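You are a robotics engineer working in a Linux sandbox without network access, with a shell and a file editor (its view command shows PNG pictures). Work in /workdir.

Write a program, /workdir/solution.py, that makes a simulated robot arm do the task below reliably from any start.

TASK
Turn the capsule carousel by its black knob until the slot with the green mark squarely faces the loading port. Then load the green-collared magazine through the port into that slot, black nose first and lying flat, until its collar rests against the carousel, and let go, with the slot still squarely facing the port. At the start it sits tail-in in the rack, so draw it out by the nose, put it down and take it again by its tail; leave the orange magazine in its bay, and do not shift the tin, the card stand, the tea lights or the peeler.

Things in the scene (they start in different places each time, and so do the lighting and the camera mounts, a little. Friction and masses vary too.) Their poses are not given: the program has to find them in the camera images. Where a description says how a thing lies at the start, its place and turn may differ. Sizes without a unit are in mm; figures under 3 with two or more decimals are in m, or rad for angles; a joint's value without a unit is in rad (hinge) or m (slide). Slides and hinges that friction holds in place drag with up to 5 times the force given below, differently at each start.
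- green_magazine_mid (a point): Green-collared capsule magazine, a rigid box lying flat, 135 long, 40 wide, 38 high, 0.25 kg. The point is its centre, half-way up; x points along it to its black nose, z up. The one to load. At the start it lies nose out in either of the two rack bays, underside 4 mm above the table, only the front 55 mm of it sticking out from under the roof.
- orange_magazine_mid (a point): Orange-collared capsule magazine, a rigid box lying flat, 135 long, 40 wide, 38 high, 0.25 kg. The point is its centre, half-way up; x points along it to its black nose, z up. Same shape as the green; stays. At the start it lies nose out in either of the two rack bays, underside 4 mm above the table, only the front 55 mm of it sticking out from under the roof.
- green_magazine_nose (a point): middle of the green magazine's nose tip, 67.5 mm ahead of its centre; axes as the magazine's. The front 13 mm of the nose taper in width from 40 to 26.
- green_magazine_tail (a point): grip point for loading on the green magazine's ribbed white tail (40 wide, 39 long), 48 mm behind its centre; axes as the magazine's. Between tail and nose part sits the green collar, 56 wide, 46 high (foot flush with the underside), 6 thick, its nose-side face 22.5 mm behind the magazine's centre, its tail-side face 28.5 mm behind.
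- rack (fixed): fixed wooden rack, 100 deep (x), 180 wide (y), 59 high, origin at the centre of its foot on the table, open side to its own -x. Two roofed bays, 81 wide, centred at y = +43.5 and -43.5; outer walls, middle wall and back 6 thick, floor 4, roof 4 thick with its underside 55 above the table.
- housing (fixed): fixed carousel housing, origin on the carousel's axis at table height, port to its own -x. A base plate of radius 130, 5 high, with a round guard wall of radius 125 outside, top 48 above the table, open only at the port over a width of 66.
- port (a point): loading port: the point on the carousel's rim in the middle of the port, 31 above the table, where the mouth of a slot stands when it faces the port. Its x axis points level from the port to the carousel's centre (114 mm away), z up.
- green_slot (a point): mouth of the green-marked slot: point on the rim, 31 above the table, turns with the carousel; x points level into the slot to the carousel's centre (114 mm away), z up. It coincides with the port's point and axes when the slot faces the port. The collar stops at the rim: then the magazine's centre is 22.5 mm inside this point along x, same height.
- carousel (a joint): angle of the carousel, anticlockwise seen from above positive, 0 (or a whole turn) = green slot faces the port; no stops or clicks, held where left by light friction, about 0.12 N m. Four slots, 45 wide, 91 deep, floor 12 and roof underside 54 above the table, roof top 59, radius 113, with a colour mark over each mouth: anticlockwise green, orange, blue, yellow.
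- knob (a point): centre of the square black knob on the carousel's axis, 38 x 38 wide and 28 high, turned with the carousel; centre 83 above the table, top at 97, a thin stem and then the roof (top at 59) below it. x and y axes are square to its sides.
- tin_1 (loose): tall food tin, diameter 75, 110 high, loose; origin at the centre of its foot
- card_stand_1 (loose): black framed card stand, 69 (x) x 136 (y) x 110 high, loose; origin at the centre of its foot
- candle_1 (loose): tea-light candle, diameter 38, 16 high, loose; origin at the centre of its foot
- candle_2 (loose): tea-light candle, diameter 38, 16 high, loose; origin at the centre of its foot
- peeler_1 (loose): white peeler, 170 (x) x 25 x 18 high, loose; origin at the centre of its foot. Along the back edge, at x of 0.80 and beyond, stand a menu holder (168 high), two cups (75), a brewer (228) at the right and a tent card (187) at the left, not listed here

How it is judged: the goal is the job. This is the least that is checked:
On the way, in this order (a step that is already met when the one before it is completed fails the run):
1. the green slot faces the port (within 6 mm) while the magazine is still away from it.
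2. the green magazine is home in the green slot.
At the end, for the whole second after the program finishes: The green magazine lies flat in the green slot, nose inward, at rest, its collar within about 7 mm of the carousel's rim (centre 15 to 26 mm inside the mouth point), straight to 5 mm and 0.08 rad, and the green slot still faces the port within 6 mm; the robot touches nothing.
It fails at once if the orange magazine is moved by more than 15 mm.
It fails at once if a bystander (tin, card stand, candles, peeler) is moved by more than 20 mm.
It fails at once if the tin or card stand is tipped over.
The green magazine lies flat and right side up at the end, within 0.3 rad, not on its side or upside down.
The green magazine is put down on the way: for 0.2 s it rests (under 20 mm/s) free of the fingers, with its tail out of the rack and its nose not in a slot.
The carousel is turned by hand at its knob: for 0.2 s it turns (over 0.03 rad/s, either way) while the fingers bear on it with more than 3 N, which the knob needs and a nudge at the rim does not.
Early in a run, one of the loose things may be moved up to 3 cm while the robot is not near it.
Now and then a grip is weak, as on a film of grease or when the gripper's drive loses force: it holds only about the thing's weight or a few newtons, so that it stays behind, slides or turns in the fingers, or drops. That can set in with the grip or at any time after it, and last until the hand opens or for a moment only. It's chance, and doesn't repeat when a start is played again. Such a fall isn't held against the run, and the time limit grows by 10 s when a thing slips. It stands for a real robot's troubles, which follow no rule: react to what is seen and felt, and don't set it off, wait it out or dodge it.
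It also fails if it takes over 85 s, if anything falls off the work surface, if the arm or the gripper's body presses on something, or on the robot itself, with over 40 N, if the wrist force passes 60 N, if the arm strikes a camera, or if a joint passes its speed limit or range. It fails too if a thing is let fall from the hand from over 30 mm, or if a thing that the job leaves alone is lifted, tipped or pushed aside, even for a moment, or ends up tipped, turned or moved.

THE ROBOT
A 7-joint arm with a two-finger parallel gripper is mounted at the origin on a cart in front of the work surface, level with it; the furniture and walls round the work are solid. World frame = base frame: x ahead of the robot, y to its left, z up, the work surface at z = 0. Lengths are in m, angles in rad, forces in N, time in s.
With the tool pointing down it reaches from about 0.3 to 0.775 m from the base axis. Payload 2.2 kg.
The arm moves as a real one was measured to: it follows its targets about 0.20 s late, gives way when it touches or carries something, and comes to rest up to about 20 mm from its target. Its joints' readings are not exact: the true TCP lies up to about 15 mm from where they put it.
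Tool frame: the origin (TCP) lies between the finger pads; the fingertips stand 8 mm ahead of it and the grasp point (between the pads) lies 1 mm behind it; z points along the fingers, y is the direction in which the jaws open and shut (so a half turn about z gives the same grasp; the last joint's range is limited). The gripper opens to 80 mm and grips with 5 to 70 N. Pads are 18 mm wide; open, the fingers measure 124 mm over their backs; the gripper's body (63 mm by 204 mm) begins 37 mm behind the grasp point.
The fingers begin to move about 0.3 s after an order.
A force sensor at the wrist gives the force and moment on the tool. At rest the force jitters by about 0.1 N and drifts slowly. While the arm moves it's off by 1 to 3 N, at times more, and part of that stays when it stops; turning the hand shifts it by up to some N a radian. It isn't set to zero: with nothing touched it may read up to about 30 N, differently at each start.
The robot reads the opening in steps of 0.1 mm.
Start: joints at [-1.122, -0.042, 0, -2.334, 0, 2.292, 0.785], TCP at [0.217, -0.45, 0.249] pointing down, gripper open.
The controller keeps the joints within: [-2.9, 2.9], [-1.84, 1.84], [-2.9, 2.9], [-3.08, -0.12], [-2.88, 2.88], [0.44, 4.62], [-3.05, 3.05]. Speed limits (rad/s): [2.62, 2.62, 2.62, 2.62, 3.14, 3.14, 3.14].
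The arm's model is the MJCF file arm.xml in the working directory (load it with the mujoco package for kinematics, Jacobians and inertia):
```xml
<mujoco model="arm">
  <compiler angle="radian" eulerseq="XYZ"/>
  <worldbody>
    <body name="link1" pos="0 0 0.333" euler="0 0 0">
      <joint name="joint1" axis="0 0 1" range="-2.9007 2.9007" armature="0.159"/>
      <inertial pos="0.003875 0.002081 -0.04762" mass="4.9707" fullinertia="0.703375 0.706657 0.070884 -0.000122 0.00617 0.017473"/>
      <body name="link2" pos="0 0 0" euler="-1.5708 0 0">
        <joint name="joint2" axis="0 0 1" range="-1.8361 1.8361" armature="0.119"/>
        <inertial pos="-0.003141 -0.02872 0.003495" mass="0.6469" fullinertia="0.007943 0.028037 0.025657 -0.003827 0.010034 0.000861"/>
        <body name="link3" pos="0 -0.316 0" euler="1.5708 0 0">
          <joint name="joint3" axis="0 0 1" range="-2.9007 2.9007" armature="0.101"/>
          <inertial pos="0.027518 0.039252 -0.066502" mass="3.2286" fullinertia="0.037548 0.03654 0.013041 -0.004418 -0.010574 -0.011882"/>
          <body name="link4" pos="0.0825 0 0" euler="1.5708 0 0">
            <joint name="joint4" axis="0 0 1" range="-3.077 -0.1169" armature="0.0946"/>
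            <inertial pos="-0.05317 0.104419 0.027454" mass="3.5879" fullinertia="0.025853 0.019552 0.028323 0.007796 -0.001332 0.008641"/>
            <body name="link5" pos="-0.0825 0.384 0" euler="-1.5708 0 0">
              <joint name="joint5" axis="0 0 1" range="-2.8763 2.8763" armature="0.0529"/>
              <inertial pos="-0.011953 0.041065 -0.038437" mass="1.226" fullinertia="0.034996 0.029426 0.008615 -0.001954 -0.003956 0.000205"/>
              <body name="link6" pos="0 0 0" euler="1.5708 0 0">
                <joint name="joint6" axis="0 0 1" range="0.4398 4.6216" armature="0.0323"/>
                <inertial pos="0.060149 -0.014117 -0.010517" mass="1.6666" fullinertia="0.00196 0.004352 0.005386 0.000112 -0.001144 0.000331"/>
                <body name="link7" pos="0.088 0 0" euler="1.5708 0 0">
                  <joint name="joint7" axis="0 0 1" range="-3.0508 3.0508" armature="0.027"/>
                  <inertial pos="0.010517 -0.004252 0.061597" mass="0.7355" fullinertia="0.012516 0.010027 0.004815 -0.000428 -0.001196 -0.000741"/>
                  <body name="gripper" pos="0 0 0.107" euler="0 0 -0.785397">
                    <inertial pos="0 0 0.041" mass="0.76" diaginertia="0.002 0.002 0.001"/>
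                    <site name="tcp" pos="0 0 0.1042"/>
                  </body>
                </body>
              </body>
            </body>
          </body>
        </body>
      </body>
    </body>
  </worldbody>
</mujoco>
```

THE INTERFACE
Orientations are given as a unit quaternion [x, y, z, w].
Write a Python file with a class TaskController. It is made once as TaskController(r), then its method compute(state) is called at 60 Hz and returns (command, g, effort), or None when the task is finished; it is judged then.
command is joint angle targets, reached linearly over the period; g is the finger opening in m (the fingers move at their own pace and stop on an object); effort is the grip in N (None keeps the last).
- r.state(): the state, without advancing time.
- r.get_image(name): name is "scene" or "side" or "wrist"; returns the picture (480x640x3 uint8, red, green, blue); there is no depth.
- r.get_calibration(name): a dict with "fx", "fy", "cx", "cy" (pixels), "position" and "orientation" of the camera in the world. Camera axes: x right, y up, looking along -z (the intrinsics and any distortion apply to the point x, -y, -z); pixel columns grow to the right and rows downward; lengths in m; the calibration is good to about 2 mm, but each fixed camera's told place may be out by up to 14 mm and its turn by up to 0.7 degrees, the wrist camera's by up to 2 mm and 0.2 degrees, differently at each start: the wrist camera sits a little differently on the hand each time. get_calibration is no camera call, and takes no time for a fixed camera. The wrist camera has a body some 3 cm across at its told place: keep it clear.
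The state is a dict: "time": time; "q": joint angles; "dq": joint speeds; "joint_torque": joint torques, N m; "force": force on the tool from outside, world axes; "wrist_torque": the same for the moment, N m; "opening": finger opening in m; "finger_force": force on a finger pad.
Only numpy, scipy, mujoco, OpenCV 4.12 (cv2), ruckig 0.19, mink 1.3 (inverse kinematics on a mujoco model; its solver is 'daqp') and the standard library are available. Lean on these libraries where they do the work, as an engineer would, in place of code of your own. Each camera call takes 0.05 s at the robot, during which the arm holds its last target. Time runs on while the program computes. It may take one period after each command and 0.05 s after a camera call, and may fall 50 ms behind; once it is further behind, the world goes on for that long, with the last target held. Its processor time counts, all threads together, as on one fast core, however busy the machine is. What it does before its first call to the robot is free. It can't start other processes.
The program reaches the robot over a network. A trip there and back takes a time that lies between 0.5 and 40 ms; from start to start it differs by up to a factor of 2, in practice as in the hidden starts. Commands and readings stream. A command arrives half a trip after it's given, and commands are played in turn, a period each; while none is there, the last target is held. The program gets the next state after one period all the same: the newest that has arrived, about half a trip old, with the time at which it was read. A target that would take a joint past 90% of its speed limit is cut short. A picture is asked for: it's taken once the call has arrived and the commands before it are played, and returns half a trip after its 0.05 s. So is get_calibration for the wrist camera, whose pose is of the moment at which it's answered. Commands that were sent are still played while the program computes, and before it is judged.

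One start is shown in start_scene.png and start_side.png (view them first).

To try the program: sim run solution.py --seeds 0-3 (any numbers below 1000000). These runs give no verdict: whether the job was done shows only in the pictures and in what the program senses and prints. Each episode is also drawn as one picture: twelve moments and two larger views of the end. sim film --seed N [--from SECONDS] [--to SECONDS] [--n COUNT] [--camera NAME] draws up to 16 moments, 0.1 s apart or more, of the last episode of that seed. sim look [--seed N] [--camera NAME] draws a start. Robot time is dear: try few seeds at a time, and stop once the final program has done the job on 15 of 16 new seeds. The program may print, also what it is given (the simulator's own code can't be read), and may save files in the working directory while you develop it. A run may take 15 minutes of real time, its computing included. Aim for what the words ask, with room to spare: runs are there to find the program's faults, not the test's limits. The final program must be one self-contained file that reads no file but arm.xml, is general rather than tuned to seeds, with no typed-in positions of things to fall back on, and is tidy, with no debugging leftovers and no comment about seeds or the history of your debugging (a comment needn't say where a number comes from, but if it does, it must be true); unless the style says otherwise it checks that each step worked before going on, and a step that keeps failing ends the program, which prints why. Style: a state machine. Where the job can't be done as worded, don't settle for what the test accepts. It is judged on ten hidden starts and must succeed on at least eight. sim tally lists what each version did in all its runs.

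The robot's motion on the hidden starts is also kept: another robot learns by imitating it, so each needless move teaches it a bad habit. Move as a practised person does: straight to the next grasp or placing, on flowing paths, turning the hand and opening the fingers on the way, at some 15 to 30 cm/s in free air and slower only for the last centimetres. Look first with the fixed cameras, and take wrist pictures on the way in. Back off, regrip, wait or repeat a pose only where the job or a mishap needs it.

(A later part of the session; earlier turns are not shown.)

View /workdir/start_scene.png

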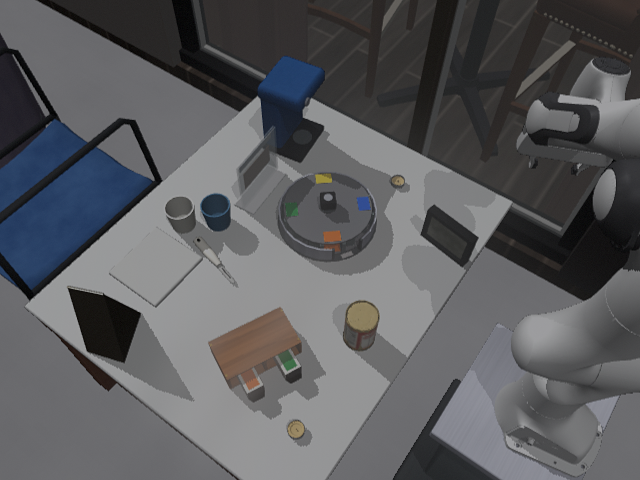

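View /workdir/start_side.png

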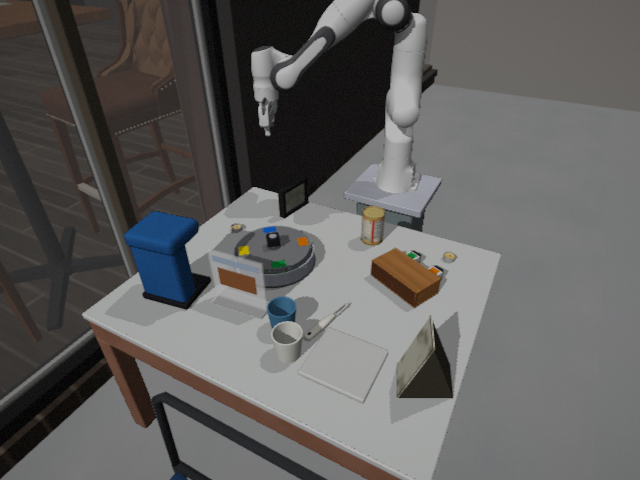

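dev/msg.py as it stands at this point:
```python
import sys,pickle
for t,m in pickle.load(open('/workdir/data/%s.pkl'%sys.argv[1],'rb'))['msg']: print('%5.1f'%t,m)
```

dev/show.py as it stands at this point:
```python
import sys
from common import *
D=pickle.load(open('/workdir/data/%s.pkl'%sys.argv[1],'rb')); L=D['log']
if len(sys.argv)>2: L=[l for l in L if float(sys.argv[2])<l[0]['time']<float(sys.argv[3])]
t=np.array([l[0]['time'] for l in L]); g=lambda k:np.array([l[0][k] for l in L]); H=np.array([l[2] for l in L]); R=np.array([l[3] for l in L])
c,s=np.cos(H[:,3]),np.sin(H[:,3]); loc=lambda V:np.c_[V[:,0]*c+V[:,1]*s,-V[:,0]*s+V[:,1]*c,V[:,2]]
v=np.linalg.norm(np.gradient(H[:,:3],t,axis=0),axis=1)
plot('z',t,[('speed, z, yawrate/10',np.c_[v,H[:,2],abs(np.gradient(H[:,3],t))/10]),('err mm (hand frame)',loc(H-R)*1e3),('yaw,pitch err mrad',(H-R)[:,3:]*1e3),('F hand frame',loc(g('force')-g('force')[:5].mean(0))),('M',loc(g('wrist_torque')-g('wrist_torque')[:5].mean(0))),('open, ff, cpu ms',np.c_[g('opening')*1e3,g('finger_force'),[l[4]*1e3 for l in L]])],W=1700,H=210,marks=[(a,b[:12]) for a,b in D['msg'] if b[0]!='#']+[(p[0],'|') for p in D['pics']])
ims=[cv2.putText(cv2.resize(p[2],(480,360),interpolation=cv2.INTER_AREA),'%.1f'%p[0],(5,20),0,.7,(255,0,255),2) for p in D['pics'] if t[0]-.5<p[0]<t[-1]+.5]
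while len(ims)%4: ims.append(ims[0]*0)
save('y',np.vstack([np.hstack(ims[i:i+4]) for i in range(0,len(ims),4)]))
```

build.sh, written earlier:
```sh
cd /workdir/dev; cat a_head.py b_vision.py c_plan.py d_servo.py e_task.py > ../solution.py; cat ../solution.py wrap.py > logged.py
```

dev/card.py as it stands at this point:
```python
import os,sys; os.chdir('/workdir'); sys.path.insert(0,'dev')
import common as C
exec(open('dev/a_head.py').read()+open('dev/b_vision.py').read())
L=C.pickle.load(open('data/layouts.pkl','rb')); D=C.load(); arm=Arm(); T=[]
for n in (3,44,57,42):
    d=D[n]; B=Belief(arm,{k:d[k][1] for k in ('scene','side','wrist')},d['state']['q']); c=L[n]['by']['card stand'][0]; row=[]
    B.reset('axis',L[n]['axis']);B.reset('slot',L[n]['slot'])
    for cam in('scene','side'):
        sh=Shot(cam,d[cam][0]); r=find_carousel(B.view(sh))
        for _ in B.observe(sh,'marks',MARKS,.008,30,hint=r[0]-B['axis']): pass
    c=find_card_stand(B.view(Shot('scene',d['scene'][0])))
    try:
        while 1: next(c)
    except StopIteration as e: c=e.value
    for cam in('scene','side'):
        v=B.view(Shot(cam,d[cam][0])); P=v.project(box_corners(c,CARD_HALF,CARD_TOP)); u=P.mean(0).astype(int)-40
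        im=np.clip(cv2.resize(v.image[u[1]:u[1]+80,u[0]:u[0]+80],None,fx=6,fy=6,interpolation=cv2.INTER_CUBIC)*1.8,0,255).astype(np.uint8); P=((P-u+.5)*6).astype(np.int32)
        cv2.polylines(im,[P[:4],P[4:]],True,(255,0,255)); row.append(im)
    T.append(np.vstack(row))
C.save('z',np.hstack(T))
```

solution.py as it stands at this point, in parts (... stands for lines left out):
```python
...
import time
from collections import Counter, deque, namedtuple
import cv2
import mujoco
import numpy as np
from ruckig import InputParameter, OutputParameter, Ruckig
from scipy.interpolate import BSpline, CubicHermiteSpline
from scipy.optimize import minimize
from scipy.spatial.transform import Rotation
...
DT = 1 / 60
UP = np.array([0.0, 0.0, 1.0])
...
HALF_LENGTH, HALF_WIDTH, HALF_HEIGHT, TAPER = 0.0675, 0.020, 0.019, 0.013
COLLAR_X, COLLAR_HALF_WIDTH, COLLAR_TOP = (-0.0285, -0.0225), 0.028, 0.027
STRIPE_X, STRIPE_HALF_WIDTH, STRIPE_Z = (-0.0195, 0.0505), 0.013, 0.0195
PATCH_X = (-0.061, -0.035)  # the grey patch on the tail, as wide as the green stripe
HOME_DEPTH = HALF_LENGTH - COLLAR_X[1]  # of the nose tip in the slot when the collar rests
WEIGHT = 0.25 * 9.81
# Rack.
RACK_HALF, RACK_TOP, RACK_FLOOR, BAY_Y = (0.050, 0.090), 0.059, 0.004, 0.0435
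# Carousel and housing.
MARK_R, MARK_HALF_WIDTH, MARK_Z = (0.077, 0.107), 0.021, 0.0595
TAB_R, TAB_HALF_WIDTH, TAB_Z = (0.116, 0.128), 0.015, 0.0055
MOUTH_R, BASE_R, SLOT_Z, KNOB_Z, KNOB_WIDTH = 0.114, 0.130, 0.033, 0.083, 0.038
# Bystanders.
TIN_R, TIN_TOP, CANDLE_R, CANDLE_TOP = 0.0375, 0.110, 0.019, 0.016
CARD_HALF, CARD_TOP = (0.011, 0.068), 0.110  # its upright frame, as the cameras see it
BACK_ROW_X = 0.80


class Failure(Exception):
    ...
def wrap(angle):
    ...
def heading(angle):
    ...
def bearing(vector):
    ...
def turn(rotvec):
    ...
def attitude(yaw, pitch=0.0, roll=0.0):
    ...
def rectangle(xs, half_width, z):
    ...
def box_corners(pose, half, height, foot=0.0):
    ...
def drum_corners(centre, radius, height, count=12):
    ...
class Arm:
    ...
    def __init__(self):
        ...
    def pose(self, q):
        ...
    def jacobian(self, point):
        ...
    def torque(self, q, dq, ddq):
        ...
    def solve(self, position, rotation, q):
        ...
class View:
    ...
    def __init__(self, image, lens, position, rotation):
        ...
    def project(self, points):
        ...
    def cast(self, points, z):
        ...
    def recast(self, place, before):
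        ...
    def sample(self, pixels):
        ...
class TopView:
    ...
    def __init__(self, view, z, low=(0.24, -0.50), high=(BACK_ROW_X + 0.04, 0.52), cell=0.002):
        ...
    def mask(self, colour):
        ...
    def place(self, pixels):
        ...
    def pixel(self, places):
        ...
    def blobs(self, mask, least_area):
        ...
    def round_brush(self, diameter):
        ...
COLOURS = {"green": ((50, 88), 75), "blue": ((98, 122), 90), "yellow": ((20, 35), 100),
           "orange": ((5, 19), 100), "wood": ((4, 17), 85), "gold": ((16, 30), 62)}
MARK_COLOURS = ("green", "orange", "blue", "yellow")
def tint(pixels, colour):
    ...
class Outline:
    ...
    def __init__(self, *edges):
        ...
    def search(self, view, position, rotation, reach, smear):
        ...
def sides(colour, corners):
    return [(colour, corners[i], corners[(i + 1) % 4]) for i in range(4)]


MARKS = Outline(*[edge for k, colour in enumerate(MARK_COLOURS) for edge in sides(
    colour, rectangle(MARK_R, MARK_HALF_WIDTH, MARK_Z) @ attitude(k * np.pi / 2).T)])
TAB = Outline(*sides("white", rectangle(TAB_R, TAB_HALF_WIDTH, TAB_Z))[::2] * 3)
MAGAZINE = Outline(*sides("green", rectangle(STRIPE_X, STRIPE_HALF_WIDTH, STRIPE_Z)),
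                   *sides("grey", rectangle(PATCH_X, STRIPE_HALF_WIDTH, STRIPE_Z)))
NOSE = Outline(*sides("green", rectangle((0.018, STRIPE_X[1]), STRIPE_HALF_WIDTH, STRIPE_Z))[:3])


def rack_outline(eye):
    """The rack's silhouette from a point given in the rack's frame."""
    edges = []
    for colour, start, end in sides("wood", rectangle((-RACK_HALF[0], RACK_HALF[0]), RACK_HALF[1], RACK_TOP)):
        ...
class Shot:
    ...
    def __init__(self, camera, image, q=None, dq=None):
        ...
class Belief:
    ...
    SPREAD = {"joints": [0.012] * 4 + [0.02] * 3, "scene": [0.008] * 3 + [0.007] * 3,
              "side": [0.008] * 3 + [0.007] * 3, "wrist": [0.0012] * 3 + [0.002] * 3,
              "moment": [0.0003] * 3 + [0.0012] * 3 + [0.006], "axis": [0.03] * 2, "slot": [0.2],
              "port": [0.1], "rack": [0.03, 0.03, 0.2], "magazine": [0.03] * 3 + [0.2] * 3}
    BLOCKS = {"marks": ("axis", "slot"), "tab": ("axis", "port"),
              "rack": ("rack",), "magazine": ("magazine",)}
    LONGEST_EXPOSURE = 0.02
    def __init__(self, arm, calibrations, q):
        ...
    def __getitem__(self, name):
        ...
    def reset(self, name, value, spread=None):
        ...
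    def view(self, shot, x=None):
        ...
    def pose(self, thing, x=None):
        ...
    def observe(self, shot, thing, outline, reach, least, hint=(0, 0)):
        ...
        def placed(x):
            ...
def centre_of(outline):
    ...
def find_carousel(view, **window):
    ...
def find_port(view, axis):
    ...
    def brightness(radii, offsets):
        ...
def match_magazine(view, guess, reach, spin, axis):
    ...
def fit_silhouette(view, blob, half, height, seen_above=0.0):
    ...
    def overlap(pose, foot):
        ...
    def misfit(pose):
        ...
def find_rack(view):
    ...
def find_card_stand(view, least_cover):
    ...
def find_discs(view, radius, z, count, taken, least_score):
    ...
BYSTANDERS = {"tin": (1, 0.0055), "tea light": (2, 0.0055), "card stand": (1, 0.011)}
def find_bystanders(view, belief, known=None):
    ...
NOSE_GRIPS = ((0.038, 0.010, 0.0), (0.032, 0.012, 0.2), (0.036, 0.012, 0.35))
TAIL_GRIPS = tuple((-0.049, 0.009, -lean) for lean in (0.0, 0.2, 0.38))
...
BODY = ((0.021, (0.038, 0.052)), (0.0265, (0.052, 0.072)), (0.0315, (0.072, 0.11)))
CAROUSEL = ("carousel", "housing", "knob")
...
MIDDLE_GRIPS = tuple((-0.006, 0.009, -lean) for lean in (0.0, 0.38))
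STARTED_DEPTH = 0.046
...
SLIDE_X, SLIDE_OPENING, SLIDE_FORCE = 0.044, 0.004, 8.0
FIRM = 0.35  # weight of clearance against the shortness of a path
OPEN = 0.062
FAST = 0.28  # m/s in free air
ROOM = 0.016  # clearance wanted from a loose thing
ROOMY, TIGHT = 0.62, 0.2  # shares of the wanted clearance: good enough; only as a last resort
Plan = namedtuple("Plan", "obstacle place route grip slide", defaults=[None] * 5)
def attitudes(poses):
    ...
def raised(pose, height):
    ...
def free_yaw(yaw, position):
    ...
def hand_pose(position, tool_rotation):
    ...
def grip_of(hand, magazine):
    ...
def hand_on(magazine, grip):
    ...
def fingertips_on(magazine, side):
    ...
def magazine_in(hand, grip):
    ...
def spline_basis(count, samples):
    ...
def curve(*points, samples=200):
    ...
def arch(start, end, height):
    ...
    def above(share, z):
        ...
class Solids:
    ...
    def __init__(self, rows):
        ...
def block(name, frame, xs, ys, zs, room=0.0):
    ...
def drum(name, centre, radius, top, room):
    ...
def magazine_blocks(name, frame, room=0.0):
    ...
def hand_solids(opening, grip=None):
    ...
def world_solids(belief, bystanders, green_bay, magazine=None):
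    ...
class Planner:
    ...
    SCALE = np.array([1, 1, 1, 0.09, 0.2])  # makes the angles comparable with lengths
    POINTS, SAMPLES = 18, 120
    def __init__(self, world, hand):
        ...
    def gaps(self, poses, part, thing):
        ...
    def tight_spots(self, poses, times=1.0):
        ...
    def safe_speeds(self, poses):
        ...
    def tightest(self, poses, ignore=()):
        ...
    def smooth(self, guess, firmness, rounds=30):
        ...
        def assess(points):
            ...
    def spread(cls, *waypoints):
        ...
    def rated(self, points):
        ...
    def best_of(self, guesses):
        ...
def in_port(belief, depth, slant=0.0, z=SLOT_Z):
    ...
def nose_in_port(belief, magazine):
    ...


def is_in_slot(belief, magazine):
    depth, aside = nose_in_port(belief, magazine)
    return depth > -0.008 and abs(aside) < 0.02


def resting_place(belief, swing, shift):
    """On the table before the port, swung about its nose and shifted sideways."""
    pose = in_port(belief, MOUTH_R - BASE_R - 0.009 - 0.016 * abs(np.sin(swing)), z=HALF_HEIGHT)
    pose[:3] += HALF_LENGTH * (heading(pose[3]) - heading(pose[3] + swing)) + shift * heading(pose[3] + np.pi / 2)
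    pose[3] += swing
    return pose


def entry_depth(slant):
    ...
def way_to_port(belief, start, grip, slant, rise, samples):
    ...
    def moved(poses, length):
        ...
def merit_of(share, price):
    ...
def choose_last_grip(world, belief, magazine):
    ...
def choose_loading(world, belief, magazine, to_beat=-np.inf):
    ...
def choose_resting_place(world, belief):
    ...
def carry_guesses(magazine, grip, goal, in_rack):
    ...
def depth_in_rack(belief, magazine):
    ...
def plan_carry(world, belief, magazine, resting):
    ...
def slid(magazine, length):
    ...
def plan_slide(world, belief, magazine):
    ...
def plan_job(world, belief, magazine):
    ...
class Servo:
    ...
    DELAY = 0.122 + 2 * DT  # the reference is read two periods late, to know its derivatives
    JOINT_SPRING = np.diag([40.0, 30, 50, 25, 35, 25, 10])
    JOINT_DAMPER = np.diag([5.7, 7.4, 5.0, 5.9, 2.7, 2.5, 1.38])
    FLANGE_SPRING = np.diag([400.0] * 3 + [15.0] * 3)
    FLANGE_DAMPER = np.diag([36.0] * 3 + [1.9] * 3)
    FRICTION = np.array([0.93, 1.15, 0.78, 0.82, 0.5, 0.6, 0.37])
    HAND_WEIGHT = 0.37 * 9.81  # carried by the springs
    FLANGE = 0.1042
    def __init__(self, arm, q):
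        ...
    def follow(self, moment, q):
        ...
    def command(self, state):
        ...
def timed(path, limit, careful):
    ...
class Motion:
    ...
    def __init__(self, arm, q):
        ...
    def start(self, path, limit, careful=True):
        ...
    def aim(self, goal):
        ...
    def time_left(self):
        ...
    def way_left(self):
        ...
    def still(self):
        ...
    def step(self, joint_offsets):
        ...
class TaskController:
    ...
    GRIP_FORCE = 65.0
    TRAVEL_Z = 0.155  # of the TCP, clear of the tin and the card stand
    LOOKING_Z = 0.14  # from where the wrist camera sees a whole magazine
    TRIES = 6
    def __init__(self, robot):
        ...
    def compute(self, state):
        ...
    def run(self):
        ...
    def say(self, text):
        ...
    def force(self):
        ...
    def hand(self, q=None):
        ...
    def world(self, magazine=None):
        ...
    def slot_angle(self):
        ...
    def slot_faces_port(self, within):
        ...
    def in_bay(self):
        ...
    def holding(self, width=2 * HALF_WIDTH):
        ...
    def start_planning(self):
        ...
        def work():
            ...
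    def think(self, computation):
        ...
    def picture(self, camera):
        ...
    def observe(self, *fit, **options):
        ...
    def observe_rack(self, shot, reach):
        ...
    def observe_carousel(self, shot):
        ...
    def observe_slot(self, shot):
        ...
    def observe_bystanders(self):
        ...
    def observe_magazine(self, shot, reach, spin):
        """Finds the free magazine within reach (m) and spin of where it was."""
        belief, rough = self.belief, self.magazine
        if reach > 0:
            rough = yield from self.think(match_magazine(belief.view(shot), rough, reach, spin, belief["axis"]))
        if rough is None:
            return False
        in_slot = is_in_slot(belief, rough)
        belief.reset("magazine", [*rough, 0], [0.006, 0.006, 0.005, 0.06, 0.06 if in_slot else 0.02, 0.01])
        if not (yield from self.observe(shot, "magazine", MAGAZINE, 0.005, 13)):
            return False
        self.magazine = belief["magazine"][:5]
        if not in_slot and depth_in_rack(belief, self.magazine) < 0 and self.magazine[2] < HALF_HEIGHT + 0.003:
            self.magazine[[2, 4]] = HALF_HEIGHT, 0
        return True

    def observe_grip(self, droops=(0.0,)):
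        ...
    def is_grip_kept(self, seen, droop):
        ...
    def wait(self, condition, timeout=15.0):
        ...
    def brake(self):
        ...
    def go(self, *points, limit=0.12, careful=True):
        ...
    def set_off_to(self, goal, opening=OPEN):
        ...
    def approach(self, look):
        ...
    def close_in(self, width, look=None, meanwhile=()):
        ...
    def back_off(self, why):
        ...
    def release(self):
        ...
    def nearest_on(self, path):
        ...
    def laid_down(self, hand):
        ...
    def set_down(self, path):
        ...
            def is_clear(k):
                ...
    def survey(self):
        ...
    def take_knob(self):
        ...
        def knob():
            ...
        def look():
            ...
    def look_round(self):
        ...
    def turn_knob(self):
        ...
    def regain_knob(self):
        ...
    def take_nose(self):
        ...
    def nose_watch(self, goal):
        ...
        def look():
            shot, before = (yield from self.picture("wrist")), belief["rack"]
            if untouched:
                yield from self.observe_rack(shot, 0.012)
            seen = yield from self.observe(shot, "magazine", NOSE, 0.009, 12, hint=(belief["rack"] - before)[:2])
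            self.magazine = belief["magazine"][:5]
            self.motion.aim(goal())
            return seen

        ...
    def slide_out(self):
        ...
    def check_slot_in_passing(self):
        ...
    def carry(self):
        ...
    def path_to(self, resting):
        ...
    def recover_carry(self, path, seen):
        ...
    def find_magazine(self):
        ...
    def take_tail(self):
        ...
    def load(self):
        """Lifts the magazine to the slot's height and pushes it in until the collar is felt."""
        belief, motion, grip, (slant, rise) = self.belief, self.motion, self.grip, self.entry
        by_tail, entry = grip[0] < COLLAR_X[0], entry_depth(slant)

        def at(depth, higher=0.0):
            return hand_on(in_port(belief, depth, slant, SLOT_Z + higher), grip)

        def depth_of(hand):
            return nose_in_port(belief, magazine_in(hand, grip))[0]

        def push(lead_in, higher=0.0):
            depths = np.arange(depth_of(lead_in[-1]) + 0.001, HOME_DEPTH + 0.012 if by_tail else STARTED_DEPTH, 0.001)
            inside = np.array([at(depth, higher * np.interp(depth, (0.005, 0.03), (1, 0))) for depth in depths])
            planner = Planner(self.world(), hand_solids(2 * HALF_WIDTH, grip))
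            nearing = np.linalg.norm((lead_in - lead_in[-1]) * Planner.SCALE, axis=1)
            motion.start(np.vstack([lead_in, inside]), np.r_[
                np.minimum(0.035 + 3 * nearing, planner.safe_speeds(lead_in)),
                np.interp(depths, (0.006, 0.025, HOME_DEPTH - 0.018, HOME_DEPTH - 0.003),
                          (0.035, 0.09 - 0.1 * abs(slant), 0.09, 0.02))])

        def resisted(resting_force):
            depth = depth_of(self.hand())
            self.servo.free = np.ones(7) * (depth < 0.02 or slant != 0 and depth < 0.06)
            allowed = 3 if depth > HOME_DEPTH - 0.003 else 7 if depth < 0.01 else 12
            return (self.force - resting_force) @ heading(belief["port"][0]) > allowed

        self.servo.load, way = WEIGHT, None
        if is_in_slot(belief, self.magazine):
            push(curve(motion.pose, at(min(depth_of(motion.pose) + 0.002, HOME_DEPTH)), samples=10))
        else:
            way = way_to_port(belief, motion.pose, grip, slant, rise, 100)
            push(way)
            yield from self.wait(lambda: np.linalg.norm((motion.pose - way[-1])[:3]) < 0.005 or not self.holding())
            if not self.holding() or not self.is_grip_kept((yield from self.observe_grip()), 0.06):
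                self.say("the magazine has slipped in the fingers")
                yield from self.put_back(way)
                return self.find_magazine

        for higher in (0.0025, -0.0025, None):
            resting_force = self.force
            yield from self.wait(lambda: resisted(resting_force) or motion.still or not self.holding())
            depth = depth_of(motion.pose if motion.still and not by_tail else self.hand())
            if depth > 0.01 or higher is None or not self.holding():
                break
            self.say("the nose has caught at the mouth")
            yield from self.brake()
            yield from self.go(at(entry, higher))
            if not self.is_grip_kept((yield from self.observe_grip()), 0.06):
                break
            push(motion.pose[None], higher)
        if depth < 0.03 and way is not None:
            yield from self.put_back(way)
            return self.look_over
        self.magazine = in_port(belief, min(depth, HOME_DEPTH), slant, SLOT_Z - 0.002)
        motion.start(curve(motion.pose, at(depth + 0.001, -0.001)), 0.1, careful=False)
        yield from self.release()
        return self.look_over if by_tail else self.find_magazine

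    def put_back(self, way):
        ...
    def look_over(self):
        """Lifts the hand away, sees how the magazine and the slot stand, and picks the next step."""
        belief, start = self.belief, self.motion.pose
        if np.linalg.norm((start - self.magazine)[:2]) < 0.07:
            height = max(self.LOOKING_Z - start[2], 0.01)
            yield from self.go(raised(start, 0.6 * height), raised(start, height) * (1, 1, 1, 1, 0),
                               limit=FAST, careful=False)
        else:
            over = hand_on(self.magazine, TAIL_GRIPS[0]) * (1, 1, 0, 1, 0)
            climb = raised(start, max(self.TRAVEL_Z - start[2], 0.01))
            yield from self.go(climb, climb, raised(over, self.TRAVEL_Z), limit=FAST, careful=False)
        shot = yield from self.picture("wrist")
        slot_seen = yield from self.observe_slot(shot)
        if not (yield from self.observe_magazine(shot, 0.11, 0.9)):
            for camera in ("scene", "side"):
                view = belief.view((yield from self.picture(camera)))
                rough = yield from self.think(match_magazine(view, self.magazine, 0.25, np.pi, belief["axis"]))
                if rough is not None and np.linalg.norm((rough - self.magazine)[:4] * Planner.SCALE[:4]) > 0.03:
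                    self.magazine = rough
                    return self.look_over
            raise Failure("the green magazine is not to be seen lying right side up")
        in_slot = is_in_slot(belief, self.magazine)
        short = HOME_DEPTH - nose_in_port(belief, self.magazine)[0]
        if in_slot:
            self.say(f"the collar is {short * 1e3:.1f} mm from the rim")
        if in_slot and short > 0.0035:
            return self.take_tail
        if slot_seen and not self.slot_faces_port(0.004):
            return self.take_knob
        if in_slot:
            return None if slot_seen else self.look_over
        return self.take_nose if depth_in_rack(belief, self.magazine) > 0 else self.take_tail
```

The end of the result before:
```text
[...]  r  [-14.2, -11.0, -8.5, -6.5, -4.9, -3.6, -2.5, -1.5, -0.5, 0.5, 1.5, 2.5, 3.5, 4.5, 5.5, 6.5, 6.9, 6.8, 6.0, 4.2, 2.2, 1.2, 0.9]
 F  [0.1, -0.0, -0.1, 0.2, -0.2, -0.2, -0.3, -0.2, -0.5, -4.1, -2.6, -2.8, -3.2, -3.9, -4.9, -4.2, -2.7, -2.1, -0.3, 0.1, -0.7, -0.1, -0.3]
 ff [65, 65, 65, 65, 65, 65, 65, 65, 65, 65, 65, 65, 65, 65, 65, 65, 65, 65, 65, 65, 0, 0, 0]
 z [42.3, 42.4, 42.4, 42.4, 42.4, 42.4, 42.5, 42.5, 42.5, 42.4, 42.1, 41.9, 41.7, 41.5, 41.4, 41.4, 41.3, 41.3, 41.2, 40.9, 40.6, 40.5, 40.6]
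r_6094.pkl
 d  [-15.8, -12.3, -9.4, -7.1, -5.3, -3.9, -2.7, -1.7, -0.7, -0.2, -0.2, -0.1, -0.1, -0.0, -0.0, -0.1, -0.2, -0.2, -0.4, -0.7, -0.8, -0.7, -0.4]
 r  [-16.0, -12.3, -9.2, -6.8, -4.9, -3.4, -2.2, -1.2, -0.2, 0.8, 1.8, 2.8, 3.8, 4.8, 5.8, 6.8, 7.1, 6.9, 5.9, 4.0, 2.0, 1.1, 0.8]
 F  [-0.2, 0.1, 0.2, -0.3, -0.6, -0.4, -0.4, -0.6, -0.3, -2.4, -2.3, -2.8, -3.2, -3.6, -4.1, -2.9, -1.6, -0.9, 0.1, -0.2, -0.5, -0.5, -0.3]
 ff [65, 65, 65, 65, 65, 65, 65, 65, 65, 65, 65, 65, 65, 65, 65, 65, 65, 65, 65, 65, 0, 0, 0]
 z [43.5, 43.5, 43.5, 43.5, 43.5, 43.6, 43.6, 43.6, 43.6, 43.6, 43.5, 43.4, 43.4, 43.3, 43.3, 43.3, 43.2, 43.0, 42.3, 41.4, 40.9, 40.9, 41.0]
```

```bash
cd /workdir/dev; python - <<'E'
s=open('b_vision.py').read()
s=s.replace('''MAGAZINE = Outline(*sides("green", rectangle(STRIPE_X, STRIPE_HALF_WIDTH, STRIPE_Z)),
                   *sides("grey", rectangle(PATCH_X, STRIPE_HALF_WIDTH, STRIPE_Z)))
''','''PATCH_EDGES = sides("grey", rectangle(PATCH_X, STRIPE_HALF_WIDTH, STRIPE_Z))
MAGAZINE = Outline(*PATCH_EDGES, *sides("green", rectangle(STRIPE_X, STRIPE_HALF_WIDTH, STRIPE_Z)))
TAIL = Outline(*PATCH_EDGES, *sides("green", rectangle(COLLAR_X, COLLAR_HALF_WIDTH, COLLAR_TOP))[:3])
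''')
open('b_vision.py','w').write(s)
s=open('a_head.py').read()
s=s.replace('''MOUTH_R, BASE_R, SLOT_Z, KNOB_Z, KNOB_WIDTH = 0.114, 0.130, 0.033, 0.083, 0.038
''','''MOUTH_R, BASE_R, KNOB_Z, KNOB_WIDTH = 0.114, 0.130, 0.083, 0.038
SLOT_Z, SEATED_Z = 0.033, 0.031  # of the magazine's centre: midway up the slot; lying on its floor
''')
open('a_head.py','w').write(s)
s=open('c_plan.py').read()
s=s.replace('''def resting_place(''','''def seated(belief, magazine):
    """How the slot holds a magazine whose collar is at or close to the port; None if it is elsewhere."""
    collar = magazine[:3] + COLLAR_X[1] * heading(magazine[3]) - (*belief["axis"], 0)
    short, aside, _ = collar @ attitude(belief["port"][0]) - (MOUTH_R, 0, 0)
    return in_port(belief, HOME_DEPTH - short, z=SEATED_Z) if max(abs(short), abs(aside)) < 0.02 else None


def resting_place(''',1)
open('c_plan.py','w').write(s)
s=open('e_task.py').read()
a=s.index('        in_slot = is_in_slot(belief, rough)'); b=s.index('        self.magazine = belief["magazine"][:5]\n        if not in_slot')
s=s[:a]+'''        held = seated(belief, rough)
        in_slot = held is not None or is_in_slot(belief, rough)
        if held is None:
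            belief.reset("magazine", [*rough, 0], [0.006, 0.006, 0.005, 0.06, 0.06 if in_slot else 0.02, 0.01])
        else:
            belief.reset("magazine", [*held, 0], [0.006, 0.006, 0.001, 0.03, 0.01, 0.005])
        outline, least = (MAGAZINE, 13) if held is None else (TAIL, 22)
        if not (yield from self.observe(shot, "magazine", outline, 0.005, least)):
            return False
'''+s[b:]
s=s.replace('''        if not (yield from self.observe_magazine(shot, 0.11, 0.9)):''','''        as_left = seated(belief, self.magazine) is not None and (yield from self.observe_magazine(shot, 0, 0))
        if not as_left and not (yield from self.observe_magazine(shot, 0.11, 0.9)):''')
s=s.replace("slant, SLOT_Z - 0.002)","slant, SEATED_Z)")
s=s.replace("at(depth + 0.001, -0.001)), 0.1, careful=False)","at(depth + 0.004 * by_tail, SEATED_Z - SLOT_Z + 0.001)), 0.1, careful=False)")
s=s.replace("short > 0.0035","short > 0.004")
open('e_task.py','w').write(s)
E
sh build.sh; cd ..; grep -n "def seated" -A3 solution.py; sim run dev/logged.py --seeds 201-203 | grep -v '#by'
```

```text
872:def seated(belief, magazine):
873-    """How the slot holds a magazine whose collar is at or close to the port; None if it is elsewhere."""
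874-    collar = magazine[:3] + COLLAR_X[1] * heading(magazine[3]) - (*belief["axis"], 0)
875-    short, aside, _ = collar @ attitude(belief["port"][0]) - (MOUTH_R, 0, 0)
seed 201: ran (26.37 s)
  peaks (forces smoothed over 0.04 s; joint_speed as a share of its limit): {'wrist_N': 9.44, 'joint_speed': 0.56}
  printed:
      0.0 s  survey
      0.1 s  take_knob
      3.6 s  turn_knob
      6.4 s  the green slot is +0.5 mm from the port
      7.0 s  take_nose
      8.1 s  the green slot is +0.3 mm from the port
     10.7 s  carry
     10.7 s  #path 0.50 rack place (0.0, 0.0) grip [0.038 0.011 0.001]
     10.9 s  the magazine has slipped or caught
     12.2 s  find_magazine
     12.3 s  take_nose
     13.3 s  carry
     13.4 s  #path 0.63 rack place (0.0, 0.0) grip [0.038 0.01  0.001]
     19.0 s  find_magazine
     19.1 s  take_tail
     20.6 s  load
     20.6 s  #tail [-0.048  0.009 -0.001] [0.0, 0.0]
     23.6 s  look_over
     24.9 s  the collar is 1.1 mm from the rim
     24.9 s  the green slot is +0.6 mm from the port
     24.9 s  done
    joints [-0.0043  0.0072  0.0089 -0.0018  0.0306 -0.0034 -0.0048] wrist [-0.0001  0.0014 -0.001   0.     -0.0021 -0.001 ] scene [ 0.0026 -0.0047  0.0049 -0.0044 -0.001  -0.0034]
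    log r_1958
seed 202: ran (25.8 s)
  peaks (forces smoothed over 0.04 s; joint_speed as a share of its limit): {'wrist_N': 8.91, 'joint_speed': 0.54}
  printed:
      0.0 s  survey
      0.1 s  take_knob
      3.7 s  turn_knob
      6.4 s  the green slot is -0.9 mm from the port
      7.0 s  take_nose
      8.1 s  the green slot is -0.6 mm from the port
     10.9 s  carry
     10.9 s  #path 0.92 tea light place (0.0, 0.0) grip [0.038 0.01  0.002]
     18.0 s  find_magazine
     18.1 s  take_tail
     19.9 s  load
     19.9 s  #tail [-0.048  0.008 -0.378] [0.0, 0.0]
     22.9 s  look_over
     24.3 s  the collar is 0.9 mm from the rim
     24.3 s  the green slot is -0.7 mm from the port
     24.3 s  done
    joints [ 0.0065  0.0063  0.0038 -0.0027  0.0311 -0.0008 -0.0027] wrist [ 0.0013  0.0018 -0.0005  0.     -0.001  -0.0007] scene [-0.0004 -0.0016  0.0112 -0.0065 -0.0022  0.0042]
    log r_9623
seed 203: ran (27.18 s)
  peaks (forces smoothed over 0.04 s; joint_speed as a share of its limit): {'wrist_N': 9.36, 'joint_speed': 0.47}
  printed:
      0.0 s  survey
      0.1 s  take_knob
      4.3 s  turn_knob
      7.0 s  the green slot is -2.0 mm from the port
      7.5 s  the green slot is +0.4 mm from the port
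      8.1 s  take_nose
      9.1 s  the green slot is +0.9 mm from the port
     11.6 s  carry
     11.6 s  #path 0.87 tin place (-0.25, -0.0) grip [0.038 0.011 0.001]
     13.2 s  the magazine has slipped or caught
     14.8 s  find_magazine
     14.9 s  take_tail
     14.9 s  take_nose
     15.8 s  carry
     15.8 s  #path 0.94 tin place (-0.25, -0.0) grip [0.037 0.011 0.001]
     19.0 s  find_magazine
     19.1 s  take_tail
     20.9 s  load
     20.9 s  #tail [-0.048  0.009 -0.376] [0.0, 0.0]
     24.3 s  look_over
     25.7 s  the collar is 1.1 mm from the rim
     25.7 s  the green slot is +1.7 mm from the port
     25.7 s  done
    joints [-0.0039  0.0065  0.0103  0.0034  0.0271 -0.0071  0.0017] wrist [ 0.0002  0.0009  0.      0.0003 -0.0019 -0.0008] scene [-0.0078 -0.0018  0.0053 -0.0108  0.0027  0.0013]
    log r_9785
seed 201 drawn, picture: /workdir/pics/film_91_201.png
seed 202 drawn, picture: /workdir/pics/film_91_202.png
seed 203 drawn, picture: /workdir/pics/film_91_203.png
3 run
```

```bash
cd /workdir/dev; python msg.py r_9785 | grep -A8 -B4 slipped; python show.py r_9623 0 25; python - <<'E'
import pickle,numpy as np
for n,t in (('r_1958',10.9),('r_9785',13.2),('r_1441',10.1),('r_706',12.1)):
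    L=pickle.load(open('/workdir/data/%s.pkl'%n,'rb'))['log']; print(n,[round(l[0]['finger_force']) for l in L if t-.6<l[0]['time']<t+1][::3])
E
```

View /workdir/pics/z.png

View /workdir/pics/film_91_202.png

```text
 12.4 #o magazine True [0.6164, 0.2381, 0.0245, 3.0431, -0.0266, -0.0013] j[-4, 5, 11, 1, 27, -6, 3]
 12.4 #g [-0.0006  0.0002 -0.0188]
 13.2 #o magazine True [0.5673, 0.2341, 0.0272, 3.4393, -0.1263, -0.0008] j[-4, 6, 11, 2, 27, -6, 3]
 13.2 #g [-0.0008  0.0016 -0.1172]
 13.2 the magazine has slipped or caught
 13.6 #o magazine True [0.5564, 0.2276, 0.0316, 3.5965, -0.1996, -0.0009] j[-4, 6, 11, 2, 27, -6, 3]
 13.6 #g [-0.0001  0.001  -0.0748]
 14.8 find_magazine
 14.9 #o magazine True [0.5577, 0.2284, 0.0184, 3.6055, 0.001, 0.0] j[-4, 6, 10, 2, 27, -6, 3]
 14.9 take_tail
 14.9 take_nose
 15.4 #by False {'tin': [[431, 73]], 'tea light': [[532, -340], [364, 371]], 'card stand': [[396, -206, 1728]]}
 15.8 carry
r_1958 [0, 0, 0, 0, 0, 0, 0, 27, 65, 65, 65, 49, 10, 7, 7, 7, 7, 7, 7, 7, 7, 7, 7, 7, 7, 7, 7, 7, 7, 7, 7, 7]
r_9785 [44, 44, 44, 44, 44, 44, 44, 44, 44, 44, 44, 44, 44, 44, 44, 44, 44, 44, 44, 44, 44, 44, 44, 44, 44, 44, 44, 44, 44]
r_1441 [0, 0, 0, 0, 0, 0, 0, 65, 65, 65, 65, 16, 12, 12, 12, 12, 12, 12, 12, 12, 12, 12, 12, 12, 12, 12, 12, 12, 12, 12, 12, 12]
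r_706 [0, 0, 0, 0, 0, 0, 0, 32, 65, 65, 65, 49, 9, 5, 5, 5, 5, 5, 5, 5, 5, 5, 5, 5, 5, 5, 5, 5, 5, 5, 5, 5]
```

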